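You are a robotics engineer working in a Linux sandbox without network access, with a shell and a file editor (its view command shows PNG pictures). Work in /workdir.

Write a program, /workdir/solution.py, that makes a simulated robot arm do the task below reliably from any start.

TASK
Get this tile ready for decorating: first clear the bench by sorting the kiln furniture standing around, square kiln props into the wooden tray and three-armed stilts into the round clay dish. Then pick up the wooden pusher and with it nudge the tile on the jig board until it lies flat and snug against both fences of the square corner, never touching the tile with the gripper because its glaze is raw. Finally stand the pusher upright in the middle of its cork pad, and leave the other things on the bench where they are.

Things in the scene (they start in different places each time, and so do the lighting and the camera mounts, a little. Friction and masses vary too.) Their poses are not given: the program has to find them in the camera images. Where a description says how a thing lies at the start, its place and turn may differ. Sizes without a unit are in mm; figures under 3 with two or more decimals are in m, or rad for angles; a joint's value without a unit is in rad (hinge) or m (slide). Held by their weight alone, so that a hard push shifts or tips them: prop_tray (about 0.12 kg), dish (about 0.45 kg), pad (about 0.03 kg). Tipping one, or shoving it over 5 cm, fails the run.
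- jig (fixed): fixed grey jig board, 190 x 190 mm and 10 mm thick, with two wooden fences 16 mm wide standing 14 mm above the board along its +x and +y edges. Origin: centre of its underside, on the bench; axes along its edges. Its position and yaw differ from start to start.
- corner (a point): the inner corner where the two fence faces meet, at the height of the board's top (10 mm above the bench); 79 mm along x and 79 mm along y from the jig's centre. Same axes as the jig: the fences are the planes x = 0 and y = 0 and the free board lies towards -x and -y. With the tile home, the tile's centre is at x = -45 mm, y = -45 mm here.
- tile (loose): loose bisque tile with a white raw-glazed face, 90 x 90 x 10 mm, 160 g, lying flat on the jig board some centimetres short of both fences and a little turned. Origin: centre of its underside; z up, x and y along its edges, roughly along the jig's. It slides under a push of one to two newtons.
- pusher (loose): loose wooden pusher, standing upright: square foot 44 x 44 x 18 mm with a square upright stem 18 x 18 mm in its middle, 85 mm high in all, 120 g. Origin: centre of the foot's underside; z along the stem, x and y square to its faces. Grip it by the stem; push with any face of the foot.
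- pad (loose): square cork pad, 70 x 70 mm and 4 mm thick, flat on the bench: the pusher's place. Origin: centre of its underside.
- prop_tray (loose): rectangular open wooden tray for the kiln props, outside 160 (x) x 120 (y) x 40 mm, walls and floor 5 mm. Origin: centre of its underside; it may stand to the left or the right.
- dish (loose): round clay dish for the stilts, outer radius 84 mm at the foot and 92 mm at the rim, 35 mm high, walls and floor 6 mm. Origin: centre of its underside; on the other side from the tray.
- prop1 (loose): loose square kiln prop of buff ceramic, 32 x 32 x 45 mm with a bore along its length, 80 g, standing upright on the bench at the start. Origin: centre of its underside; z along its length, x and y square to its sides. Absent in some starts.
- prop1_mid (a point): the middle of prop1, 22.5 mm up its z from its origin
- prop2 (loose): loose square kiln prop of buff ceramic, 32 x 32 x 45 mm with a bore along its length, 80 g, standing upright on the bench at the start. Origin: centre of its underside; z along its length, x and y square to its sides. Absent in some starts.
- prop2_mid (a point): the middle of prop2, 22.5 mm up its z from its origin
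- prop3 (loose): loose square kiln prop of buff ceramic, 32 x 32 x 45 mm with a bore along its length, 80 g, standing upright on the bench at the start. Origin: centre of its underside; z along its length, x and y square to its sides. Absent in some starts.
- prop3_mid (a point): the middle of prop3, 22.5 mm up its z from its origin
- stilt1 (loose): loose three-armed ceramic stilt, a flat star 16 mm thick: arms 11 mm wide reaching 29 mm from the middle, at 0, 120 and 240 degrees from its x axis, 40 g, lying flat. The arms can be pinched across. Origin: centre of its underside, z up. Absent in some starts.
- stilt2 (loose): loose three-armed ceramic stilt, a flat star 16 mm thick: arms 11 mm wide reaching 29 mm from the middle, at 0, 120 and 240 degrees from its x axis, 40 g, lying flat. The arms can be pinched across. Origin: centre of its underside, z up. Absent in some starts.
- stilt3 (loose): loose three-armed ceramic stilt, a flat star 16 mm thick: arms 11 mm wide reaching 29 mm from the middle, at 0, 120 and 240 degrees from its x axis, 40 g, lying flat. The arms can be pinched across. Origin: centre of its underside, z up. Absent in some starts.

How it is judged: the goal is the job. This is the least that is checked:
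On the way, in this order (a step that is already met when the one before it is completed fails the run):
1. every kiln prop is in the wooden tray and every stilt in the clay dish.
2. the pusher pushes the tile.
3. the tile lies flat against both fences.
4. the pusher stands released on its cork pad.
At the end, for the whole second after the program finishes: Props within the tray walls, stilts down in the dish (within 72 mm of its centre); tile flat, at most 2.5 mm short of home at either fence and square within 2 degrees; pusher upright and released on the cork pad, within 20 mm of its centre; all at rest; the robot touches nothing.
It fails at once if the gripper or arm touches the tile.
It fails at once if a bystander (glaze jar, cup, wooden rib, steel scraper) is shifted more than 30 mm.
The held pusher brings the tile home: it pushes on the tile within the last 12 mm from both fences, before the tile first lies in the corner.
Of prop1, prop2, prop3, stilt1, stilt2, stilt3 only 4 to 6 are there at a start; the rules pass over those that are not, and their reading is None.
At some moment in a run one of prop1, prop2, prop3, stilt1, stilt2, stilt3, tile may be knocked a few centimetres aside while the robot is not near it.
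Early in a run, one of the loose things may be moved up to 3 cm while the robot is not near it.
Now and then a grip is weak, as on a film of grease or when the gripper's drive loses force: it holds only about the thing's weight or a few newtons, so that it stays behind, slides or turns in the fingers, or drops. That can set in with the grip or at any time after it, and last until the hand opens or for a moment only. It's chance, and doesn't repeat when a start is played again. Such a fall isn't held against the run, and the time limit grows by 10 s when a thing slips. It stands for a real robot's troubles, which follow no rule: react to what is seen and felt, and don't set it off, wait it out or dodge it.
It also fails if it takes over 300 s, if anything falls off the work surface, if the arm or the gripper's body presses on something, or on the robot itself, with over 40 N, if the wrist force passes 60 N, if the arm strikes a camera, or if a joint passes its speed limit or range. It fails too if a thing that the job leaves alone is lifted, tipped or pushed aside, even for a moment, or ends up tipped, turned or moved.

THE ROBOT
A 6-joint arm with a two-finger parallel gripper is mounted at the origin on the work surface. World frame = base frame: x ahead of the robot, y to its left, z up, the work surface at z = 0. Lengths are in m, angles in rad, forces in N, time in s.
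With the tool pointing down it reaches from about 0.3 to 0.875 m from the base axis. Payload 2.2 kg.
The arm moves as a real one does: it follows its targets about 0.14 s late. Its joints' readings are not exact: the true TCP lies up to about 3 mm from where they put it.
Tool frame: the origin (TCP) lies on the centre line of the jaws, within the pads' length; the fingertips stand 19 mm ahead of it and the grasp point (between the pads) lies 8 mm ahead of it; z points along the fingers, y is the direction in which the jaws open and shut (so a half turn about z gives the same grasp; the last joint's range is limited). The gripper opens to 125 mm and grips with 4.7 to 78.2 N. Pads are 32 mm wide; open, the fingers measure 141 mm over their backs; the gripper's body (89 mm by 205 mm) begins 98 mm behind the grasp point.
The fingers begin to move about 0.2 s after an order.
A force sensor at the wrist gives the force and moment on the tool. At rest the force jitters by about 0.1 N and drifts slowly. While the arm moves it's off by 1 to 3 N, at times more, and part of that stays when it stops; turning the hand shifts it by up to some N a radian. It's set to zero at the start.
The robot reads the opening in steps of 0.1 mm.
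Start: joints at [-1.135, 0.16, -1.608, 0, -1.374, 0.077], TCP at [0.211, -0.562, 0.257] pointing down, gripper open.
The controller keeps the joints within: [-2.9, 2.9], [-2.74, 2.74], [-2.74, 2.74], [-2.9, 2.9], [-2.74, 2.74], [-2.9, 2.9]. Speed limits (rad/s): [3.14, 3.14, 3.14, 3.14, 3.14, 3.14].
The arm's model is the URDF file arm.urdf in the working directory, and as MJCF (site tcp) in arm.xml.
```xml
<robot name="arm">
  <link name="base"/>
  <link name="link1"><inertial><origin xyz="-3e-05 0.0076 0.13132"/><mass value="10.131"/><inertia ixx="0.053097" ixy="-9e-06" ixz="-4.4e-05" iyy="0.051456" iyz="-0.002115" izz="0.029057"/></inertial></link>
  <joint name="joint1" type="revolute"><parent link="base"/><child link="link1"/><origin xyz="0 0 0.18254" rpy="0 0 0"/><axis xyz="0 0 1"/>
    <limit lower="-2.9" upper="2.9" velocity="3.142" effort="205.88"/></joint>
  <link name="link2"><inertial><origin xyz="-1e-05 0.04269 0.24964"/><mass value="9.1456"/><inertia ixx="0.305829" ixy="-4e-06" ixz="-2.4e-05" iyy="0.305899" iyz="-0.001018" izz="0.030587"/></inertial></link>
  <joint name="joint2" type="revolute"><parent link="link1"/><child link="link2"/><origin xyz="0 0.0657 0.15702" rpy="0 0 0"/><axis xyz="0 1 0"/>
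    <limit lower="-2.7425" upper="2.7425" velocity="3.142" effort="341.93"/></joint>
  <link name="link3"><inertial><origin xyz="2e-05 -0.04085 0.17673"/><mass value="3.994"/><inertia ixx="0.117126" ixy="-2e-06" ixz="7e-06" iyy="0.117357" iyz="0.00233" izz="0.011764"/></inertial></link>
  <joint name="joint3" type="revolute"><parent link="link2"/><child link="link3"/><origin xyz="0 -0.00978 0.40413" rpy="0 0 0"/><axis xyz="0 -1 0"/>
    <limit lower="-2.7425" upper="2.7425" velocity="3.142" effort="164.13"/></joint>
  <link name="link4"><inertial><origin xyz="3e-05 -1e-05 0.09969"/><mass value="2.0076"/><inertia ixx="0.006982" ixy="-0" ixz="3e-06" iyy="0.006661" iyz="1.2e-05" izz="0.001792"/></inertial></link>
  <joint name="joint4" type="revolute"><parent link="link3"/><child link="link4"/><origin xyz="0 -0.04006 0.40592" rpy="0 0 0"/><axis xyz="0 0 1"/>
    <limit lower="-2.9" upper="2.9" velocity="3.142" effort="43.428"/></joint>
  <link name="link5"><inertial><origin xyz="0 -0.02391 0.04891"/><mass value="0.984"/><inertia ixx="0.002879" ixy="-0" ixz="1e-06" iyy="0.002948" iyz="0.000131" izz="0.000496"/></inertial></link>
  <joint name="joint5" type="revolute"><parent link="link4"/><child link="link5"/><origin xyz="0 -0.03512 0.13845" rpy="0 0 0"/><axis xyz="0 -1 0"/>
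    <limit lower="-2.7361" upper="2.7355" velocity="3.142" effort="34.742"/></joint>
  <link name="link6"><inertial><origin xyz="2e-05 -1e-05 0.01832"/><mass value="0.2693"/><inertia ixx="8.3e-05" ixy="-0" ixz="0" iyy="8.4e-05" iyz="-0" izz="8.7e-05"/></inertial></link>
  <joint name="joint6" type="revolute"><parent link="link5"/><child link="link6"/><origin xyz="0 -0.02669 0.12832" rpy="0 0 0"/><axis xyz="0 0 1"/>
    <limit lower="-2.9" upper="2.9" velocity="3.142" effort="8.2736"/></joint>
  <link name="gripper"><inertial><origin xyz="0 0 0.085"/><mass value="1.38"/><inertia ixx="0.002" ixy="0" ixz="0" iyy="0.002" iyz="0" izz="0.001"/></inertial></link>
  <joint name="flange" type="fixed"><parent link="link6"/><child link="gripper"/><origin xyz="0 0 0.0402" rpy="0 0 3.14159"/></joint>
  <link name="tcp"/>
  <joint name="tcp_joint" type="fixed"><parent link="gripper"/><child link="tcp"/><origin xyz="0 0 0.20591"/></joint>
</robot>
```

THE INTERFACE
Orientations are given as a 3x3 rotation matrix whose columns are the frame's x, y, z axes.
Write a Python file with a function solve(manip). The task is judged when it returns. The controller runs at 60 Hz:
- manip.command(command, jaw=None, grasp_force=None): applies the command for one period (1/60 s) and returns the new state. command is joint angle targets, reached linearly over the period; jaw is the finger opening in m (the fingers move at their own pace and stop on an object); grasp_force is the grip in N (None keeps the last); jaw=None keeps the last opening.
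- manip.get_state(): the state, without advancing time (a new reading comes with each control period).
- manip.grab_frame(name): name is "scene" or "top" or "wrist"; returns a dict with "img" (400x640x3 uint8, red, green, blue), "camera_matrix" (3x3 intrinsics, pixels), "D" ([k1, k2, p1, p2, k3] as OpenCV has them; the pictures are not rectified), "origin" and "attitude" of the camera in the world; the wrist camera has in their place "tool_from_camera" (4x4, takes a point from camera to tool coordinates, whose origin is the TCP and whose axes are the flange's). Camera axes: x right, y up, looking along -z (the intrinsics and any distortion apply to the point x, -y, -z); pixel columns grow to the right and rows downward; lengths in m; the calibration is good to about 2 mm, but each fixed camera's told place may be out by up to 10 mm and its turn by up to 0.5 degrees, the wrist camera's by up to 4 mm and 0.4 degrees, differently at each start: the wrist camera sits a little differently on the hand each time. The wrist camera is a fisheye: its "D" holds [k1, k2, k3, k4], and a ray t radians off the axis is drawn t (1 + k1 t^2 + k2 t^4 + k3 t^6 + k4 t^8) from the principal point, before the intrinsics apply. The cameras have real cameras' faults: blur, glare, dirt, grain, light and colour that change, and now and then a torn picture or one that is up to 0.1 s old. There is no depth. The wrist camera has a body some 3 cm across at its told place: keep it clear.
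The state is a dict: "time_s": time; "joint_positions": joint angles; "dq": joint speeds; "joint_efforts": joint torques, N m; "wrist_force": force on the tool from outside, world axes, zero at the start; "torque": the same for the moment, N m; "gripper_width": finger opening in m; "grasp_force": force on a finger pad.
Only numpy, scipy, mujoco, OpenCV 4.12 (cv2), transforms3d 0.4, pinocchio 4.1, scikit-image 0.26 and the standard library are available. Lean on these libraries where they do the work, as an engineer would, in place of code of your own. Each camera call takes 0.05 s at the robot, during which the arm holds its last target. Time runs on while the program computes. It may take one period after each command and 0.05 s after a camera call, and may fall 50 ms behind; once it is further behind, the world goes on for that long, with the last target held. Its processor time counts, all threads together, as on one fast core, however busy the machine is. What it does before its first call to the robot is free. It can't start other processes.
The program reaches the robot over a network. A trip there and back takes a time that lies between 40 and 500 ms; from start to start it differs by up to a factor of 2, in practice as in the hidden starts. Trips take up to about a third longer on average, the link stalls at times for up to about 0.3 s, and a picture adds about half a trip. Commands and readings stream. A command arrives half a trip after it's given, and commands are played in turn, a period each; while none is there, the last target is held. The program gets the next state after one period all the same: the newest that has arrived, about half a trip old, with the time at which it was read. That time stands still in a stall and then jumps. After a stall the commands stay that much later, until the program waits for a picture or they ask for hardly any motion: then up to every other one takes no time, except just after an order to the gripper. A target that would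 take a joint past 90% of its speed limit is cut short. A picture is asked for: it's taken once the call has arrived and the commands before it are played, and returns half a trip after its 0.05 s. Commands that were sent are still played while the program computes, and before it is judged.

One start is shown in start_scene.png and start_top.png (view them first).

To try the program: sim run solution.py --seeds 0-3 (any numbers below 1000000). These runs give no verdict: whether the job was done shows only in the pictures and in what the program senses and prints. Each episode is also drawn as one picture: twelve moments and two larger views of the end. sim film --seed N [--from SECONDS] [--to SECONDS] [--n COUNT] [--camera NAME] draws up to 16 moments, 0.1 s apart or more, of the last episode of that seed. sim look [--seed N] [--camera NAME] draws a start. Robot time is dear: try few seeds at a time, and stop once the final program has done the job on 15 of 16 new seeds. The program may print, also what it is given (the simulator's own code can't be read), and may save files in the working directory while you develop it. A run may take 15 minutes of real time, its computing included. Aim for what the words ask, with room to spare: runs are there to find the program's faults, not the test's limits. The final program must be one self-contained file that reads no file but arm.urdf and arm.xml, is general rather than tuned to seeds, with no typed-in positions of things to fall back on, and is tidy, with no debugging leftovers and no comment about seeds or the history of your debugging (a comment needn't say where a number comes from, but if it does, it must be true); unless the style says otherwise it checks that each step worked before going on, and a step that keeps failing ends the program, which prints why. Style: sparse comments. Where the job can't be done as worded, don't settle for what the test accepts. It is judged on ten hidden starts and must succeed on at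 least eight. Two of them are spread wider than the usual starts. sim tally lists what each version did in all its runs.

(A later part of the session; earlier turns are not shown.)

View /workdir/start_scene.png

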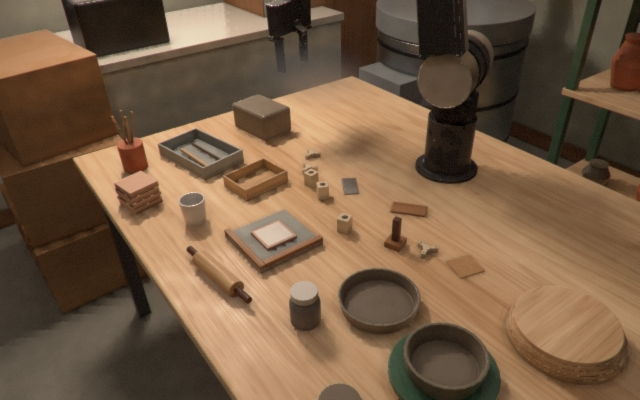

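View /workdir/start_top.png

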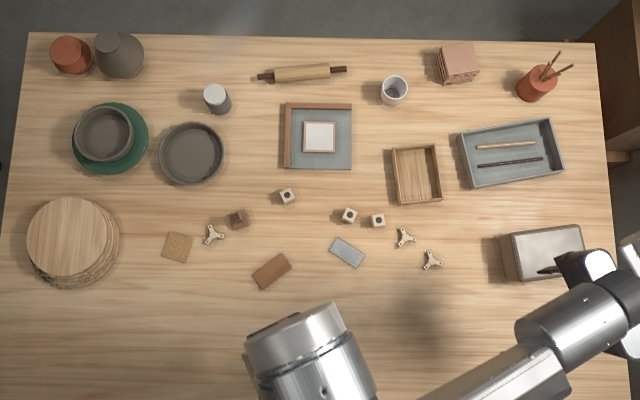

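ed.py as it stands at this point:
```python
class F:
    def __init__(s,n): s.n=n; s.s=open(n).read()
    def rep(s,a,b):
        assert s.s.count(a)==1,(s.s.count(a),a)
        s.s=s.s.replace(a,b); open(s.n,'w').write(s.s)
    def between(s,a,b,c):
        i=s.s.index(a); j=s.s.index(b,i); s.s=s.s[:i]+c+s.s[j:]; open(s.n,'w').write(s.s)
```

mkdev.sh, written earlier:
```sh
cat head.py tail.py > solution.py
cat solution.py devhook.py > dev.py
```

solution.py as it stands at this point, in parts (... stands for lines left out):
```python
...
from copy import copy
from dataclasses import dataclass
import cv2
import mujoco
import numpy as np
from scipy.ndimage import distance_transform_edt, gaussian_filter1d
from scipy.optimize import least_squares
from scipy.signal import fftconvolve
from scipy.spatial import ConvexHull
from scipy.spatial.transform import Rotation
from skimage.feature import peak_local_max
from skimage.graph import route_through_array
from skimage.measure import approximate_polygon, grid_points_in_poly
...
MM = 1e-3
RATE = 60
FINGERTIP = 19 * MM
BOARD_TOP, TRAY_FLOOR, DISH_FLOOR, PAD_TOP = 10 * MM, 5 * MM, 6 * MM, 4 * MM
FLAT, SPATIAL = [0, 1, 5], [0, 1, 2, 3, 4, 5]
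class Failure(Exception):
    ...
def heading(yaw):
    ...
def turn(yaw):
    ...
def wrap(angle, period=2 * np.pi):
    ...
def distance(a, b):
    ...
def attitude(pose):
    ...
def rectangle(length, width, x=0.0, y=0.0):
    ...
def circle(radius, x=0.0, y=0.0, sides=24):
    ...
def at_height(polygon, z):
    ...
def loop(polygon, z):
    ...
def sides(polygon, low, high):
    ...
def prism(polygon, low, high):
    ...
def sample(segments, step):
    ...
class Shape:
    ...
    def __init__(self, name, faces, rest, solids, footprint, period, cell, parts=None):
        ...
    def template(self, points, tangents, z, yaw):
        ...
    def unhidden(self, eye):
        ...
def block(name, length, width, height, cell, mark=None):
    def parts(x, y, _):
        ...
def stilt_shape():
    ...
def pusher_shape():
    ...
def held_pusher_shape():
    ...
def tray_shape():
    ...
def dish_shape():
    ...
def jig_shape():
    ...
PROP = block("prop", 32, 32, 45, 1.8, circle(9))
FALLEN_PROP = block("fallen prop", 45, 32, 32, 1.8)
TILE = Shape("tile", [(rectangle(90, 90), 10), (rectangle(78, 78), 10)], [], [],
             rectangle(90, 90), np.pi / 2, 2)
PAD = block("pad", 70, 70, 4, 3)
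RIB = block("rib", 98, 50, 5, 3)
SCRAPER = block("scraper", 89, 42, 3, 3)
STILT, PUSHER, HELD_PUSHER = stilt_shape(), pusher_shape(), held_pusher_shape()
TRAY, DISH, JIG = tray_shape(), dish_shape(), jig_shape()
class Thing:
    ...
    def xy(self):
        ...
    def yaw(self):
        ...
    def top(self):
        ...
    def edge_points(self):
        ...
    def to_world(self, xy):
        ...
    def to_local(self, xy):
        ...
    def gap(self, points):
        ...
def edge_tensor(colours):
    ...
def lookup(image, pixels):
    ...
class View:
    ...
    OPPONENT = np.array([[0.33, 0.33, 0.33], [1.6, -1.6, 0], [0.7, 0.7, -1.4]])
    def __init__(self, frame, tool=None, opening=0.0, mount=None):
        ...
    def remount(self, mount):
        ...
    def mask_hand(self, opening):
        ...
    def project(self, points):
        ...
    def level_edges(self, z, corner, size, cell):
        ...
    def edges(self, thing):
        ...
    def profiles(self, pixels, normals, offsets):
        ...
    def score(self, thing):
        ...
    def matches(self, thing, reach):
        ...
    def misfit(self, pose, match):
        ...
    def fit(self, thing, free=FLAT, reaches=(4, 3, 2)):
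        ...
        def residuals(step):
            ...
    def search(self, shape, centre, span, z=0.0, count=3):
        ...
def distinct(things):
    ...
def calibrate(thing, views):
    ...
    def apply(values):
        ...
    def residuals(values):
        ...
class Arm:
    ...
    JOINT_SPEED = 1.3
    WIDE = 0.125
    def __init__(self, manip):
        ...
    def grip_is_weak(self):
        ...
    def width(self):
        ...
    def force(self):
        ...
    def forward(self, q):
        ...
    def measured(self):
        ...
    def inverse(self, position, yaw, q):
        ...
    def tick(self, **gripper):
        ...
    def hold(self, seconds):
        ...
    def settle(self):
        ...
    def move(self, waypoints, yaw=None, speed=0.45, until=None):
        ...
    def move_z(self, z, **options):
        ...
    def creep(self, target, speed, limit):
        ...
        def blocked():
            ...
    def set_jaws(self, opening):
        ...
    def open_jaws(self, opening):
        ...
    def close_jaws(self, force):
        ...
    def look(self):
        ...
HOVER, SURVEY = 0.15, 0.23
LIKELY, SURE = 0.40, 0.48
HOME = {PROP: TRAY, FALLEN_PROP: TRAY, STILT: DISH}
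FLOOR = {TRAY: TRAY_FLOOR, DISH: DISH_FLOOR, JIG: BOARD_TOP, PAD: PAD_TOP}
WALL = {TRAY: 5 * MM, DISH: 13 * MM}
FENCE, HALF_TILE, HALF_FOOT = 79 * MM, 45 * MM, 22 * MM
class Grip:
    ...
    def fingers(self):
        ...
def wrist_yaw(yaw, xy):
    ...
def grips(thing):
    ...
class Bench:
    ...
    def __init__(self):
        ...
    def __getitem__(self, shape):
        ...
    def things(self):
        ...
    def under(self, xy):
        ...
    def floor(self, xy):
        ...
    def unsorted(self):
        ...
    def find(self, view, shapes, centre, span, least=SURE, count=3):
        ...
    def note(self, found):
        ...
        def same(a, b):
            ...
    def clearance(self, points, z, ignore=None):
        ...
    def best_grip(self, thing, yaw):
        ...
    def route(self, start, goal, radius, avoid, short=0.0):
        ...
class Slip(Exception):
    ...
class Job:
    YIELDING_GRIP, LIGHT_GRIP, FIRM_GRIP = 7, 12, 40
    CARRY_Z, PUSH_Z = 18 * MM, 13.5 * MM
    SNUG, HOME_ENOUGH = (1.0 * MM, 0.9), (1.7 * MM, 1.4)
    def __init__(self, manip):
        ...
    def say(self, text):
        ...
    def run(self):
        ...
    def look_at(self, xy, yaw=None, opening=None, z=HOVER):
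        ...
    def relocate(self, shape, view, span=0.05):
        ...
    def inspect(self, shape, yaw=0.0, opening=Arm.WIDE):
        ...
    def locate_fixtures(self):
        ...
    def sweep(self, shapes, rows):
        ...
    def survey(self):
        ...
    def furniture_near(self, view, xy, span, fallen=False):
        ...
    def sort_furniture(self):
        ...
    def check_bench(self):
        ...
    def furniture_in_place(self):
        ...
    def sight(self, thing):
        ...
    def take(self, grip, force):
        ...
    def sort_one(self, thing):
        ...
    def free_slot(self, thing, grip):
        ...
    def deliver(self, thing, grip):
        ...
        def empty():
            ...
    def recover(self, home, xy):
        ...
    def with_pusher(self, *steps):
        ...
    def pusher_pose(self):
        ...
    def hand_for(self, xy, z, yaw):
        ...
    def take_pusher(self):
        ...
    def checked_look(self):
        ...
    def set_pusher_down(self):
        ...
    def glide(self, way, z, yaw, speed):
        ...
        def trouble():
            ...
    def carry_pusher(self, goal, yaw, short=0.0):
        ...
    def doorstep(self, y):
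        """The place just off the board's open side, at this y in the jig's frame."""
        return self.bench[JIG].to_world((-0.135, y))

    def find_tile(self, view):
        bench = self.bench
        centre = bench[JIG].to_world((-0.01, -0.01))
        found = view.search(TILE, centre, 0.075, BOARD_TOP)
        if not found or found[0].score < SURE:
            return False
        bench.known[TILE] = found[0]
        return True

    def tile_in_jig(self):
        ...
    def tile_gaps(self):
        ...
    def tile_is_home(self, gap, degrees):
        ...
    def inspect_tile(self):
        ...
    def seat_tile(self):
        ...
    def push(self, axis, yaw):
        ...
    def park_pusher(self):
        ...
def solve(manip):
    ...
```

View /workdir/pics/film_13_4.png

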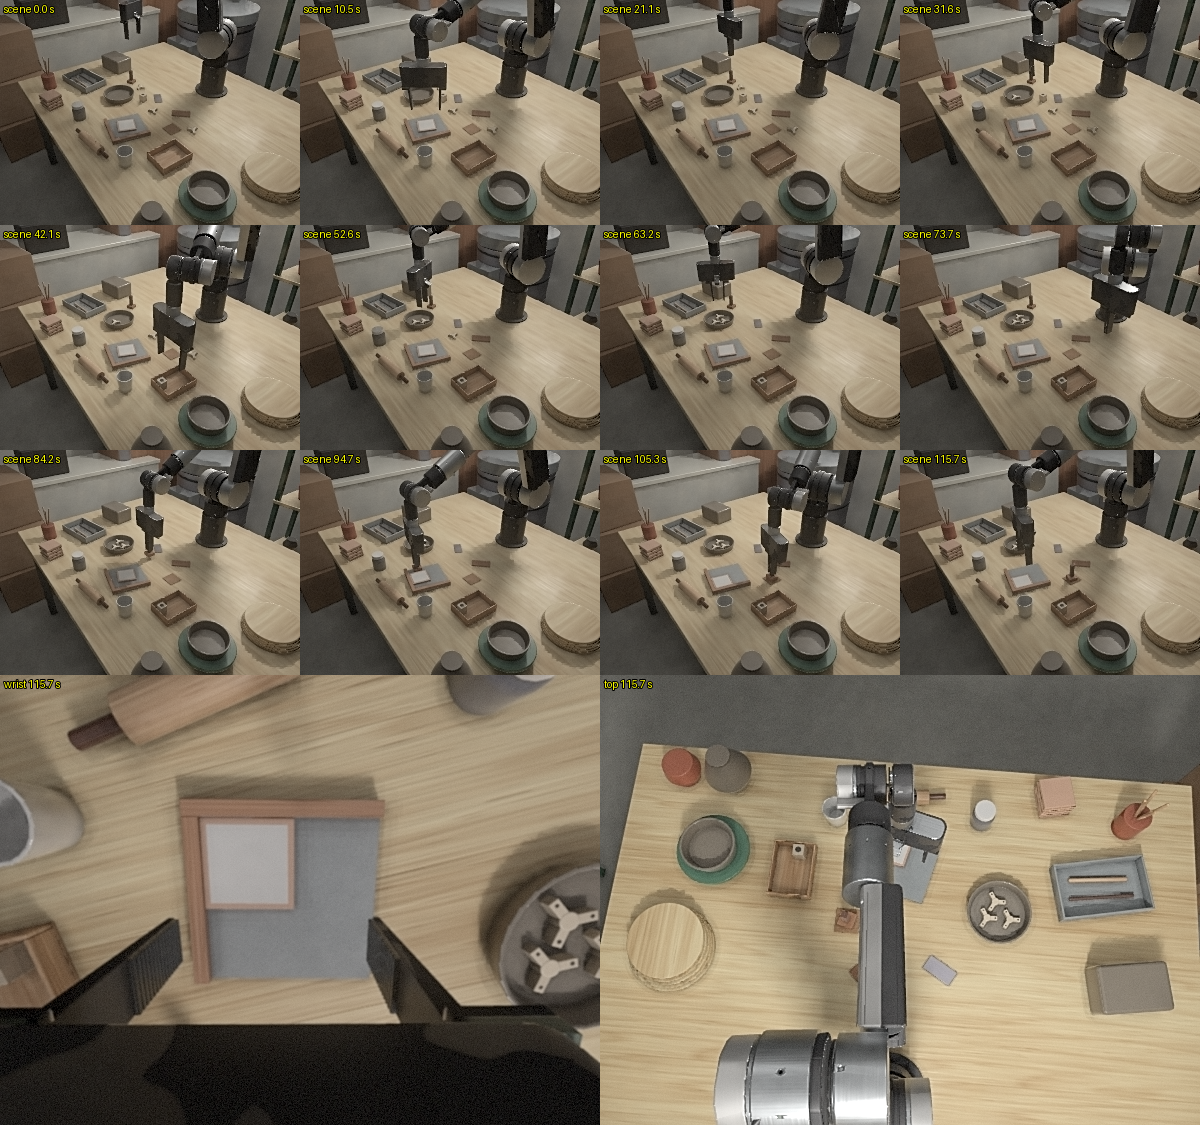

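```bash
cd /workdir; python - <<'E'
from ed import F
t=F('tail.py')
t.rep('''        """The place just off the board's open side, at this y in the jig's frame."""
        return self.bench[JIG].to_world((-0.135, y))''','''        """The place just off the board's open side and clear of the tile, at the jig's y."""
        x = min(-0.135, self.tile_in_jig()[2][:, 0].min() - 0.04)
        return self.bench[JIG].to_world((x, y))''')
t.rep('''to_world((-0.01, -0.01))
        found = view.search(TILE, centre, 0.075, BOARD_TOP)''','''to_world((-0.02, -0.02))
        found = view.search(TILE, centre, 0.09, BOARD_TOP)''')
E
cat > hookdrop.py <<'E'
def HOOK(job,spy):
    rng=np.random.default_rng(int(os.urandom(2).hex(),16)); st=dict(n=0,t=None,c=0)
    d0=job.deliver; c0=spy.command
    def deliver(*a):
        st['n']+=1; st['c']=0; st['t']=int(rng.uniform(45,170)) if st['n']%2 else None
        r=d0(*a); st['t']=None; return r
    def command(q,**k):
        st['c']+=1
        if st['t'] and st['c']==st['t']: k=dict(jaw=job.arm.width+.008); print('DROP',job.arm.position.round(3))
        if st['t'] and st['c']==st['t']+14: k=dict(jaw=0.)
        return c0(q,**k)
    job.deliver=deliver; spy.command=command
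    def stop(*a): raise Failure('test over')
    job.inspect_tile=stop
E
sh mkdev.sh; cat dev.py hookdrop.py > devd.py; time sim run devd.py --seeds 5-7
```

```text
seed 5: ran (113.01 s, 4.47 s of it while the program computed)
  peaks (forces smoothed over 0.04 s; joint_speed as a share of its limit): {'wrist_N': 5.29, 'joint_speed': 0.42}
  printed:
    [ 12.2 s] mount [ 0.0066 -0.0014 -0.0023 -0.0003 -0.0239  0.0003] [0.84, 0.82, 0.67, 0.83]
    [ 21.2 s] seen: jig [0.626 0.071] 0.77, tray [ 0.533 -0.252] 0.75, dish [0.589 0.299] 0.84, tile [0.609 0.067] 0.96, scraper [ 0.321 -0.073] 0.88, pad [0.442 0.052] 0.83, rib [0.288 0.089] 0.80, pusher [ 0.381 -0.23 ] 0.66, stilt [0.409 0.285] 0.75, stilt [ 0.368 -0.345] 0.75, stilt [ 0.483 -0.091] 0.75, prop [0.426 0.196] 0.69, prop [0.325 0.313] 0.66
    [ 22.6 s] stilt [ 0.368 -0.345  0.     0.     0.    -0.931] 0.75
    [ 24.9 s] width 43.1 of 44.6 force [-0.4 -0.5  1.5] 15.5
    DROP [ 0.331 -0.18   0.126]
    [ 28.1 s] the stilt slipped out of the hand
    [ 30.1 s] found it again stilt [ 0.404 -0.194  0.     0.     0.    -0.832] 0.76
    [ 31.9 s] stilt [ 0.405 -0.192  0.     0.     0.    -0.833] 0.77
    [ 34.3 s] width 43.2 of 44.6 force [ 0.3 -0.3  0.9] 10.5
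    [ 42.8 s] stilt is in the dish [(0.79, array([-0.0001,  0.0059]))]
    [ 44.2 s] stilt [ 0.411  0.286  0.     0.     0.    -0.094] 0.72
    [ 46.7 s] width 43.7 of 44.6 force [-0.1 -0.8  0.3] 2.3
    [ 47.2 s] the grip feels weak
    [ 47.8 s] width 43.3 of 44.6 force [-0.2 -0.5  0.1] 10.5
    DROP [0.437 0.295 0.092]
    [ 49.9 s] the stilt slipped out of the hand
    [ 53.2 s] found it again stilt [0.455 0.292 0.    0.    0.    0.486] 0.71
    [ 54.5 s] stilt [0.456 0.292 0.    0.    0.    0.487] 0.70
    [ 56.8 s] width 43.6 of 44.6 force [-0.2 -0.7  1.8] 10.4
    [ 64.5 s] stilt is in the dish [(0.79, array([-0.0043, -0.0021]))]
    [ 66.0 s] prop [0.425 0.2   0.    0.    0.    0.089] 0.61
    [ 68.2 s] width 32.0 of 32.0 force [ 0.2 -1.   0.9] 6.8
    [ 68.6 s] the grip feels weak
    [ 69.3 s] width 32.0 of 32.0 force [-0.2 -0.4  0.2] 12.0
    DROP [ 0.487 -0.163  0.107]
    [ 72.4 s] the prop slipped out of the hand
    [ 74.1 s] found it again fallen prop [ 0.525 -0.263  0.005  0.     0.     1.029] 0.63
    [ 75.4 s] stilt [ 0.485 -0.09   0.     0.     0.    -0.368] 0.72
    [ 77.7 s] width 43.1 of 44.6 force [-0.4 -0.2  1.1] 15.5
    [ 85.0 s] stilt is in the dish [(0.75, array([ 0.0079, -0.0028]))]
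    [ 86.8 s] prop [0.325 0.313 0.    0.    0.    0.552] 0.67
    [ 89.0 s] width 32.0 of 32.0 force [ 0.3 -0.6  0.9] 12.0
    DROP [0.332 0.252 0.107]
    [ 91.1 s] the prop slipped out of the hand
    [ 93.1 s] found it again prop [0.346 0.214 0.    0.    0.    0.315] 0.70
    [ 94.3 s] prop [0.347 0.214 0.    0.    0.    0.359] 0.72
    [ 96.6 s] width 32.0 of 32.0 force [-0.5 -0.6  3.1] 12.0
    [104.2 s] prop is in the tray [(0.61, array([-0.0021, -0.0012]))]
    [111.4 s] the bench is clear
    [111.4 s] stopped: test over
    data/r22390_6058.pkl
seed 6: ran (36.73 s, 3.92 s of it while the program computed)
  peaks (forces smoothed over 0.04 s; joint_speed as a share of its limit): {'wrist_N': 4.49, 'joint_speed': 0.41}
  printed:
    [ 11.6 s] mount [ 0.0014 -0.0034  0.0004 -0.0022 -0.0032 -0.0072] [0.8, 0.82, 0.77, 0.8]
    [ 35.2 s] seen: jig [ 0.636 -0.067] 0.81, tray [ 0.567 -0.268] 0.62, dish [0.548 0.284] 0.66, tile [ 0.644 -0.07 ] 0.84, scraper [ 0.304 -0.09 ] 0.91, pusher [0.405 0.25 ] 0.61, rib [0.352 0.097] 0.56, prop [ 0.445 -0.219] 0.82, stilt [0.495 0.089] 0.76, stilt [ 0.443 -0.023] 0.75, prop [0.339 0.301] 0.73, stilt [ 0.302 -0.3  ] 0.73, prop [ 0.429 -0.283] 0.78
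    [ 35.2 s] stopped: no pad to be seen
    data/r24900_1702.pkl
seed 7: ran (47.82 s, 2.28 s of it while the program computed)
  peaks (forces smoothed over 0.04 s; joint_speed as a share of its limit): {'wrist_N': 4.48, 'joint_speed': 0.41}
  printed:
    [ 12.1 s] mount [ 0.0006 -0.0007 -0.0017  0.0013  0.0002 -0.0099] [0.91, 0.89, 0.92, 0.9]
    [ 21.5 s] seen: jig [0.626 0.003] 0.90, tray [0.582 0.271] 0.79, dish [ 0.51  -0.294] 0.83, tile [0.617 0.009] 0.94, scraper [ 0.319 -0.077] 0.88, pad [0.338 0.287] 0.79, rib [0.289 0.057] 0.76, pusher [ 0.343 -0.267] 0.69, stilt [0.455 0.108] 0.76, stilt [ 0.346 -0.357] 0.74, prop [0.42 0.03] 0.74, prop [0.389 0.189] 0.62
    [ 22.8 s] stilt [ 0.345 -0.356  0.     0.     0.     0.117] 0.75
    [ 25.2 s] width 43.3 of 44.6 force [-0.5  0.1  2. ] 10.5
    DROP [ 0.548 -0.301  0.092]
    [ 28.6 s] the stilt slipped out of the hand
    [ 30.4 s] found it again stilt [ 0.554 -0.289  0.006  0.     0.     0.559] 0.78
    [ 32.4 s] prop [0.42  0.029 0.    0.    0.    0.25 ] 0.65
    [ 36.2 s] width 32.0 of 32.0 force [-0.5 -0.2  1.3] 12.0
    [ 42.9 s] prop is in the tray [(0.87, array([ 0.0008, -0.0005]))]
    Traceback (most recent call last):
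      File "/workdir/devd.py", line 1246, in solve
        job.run()
        ~~~~~~~^^
      File "/workdir/devd.py", line 763, in run
        self.sort_furniture()
        ~~~~~~~~~~~~~~~~~~~^^
      File "/workdir/devd.py", line 874, in sort_furniture
        self.sort_one(thing)
        ~~~~~~~~~~~~~^^^^^^^
      File "/workdir/devd.py", line 940, in sort_one
        name, thing = thing.shape.name, self.sight(thing)
                                        ~~~~~~~~~~^^^^^^^
      File "/workdir/devd.py", line 910, in sight
        found = self.furniture_near(view, thing.xy, span, swing != 0 or thing.shape is FALLEN_PROP)
      File "/workdir/devd.py", line 860, in furniture_near
        shapes = (PROP, STILT, PUSHER) + (FALLEN_PROP,) * fallen
                                         ~~~~~~~~~~~~~~~^~~~~~~~
    TypeError: can't multiply sequence by non-int of type 'numpy.bool'
    
    data/r20814_2404.pkl
seed 5 drawn, picture: /workdir/pics/film_16_5.png
seed 6 drawn, picture: /workdir/pics/film_16_6.png
seed 7 drawn, picture: /workdir/pics/film_16_7.png
3 run

real	2m4.070s
user	0m0.025s
sys	0m0.015s
```

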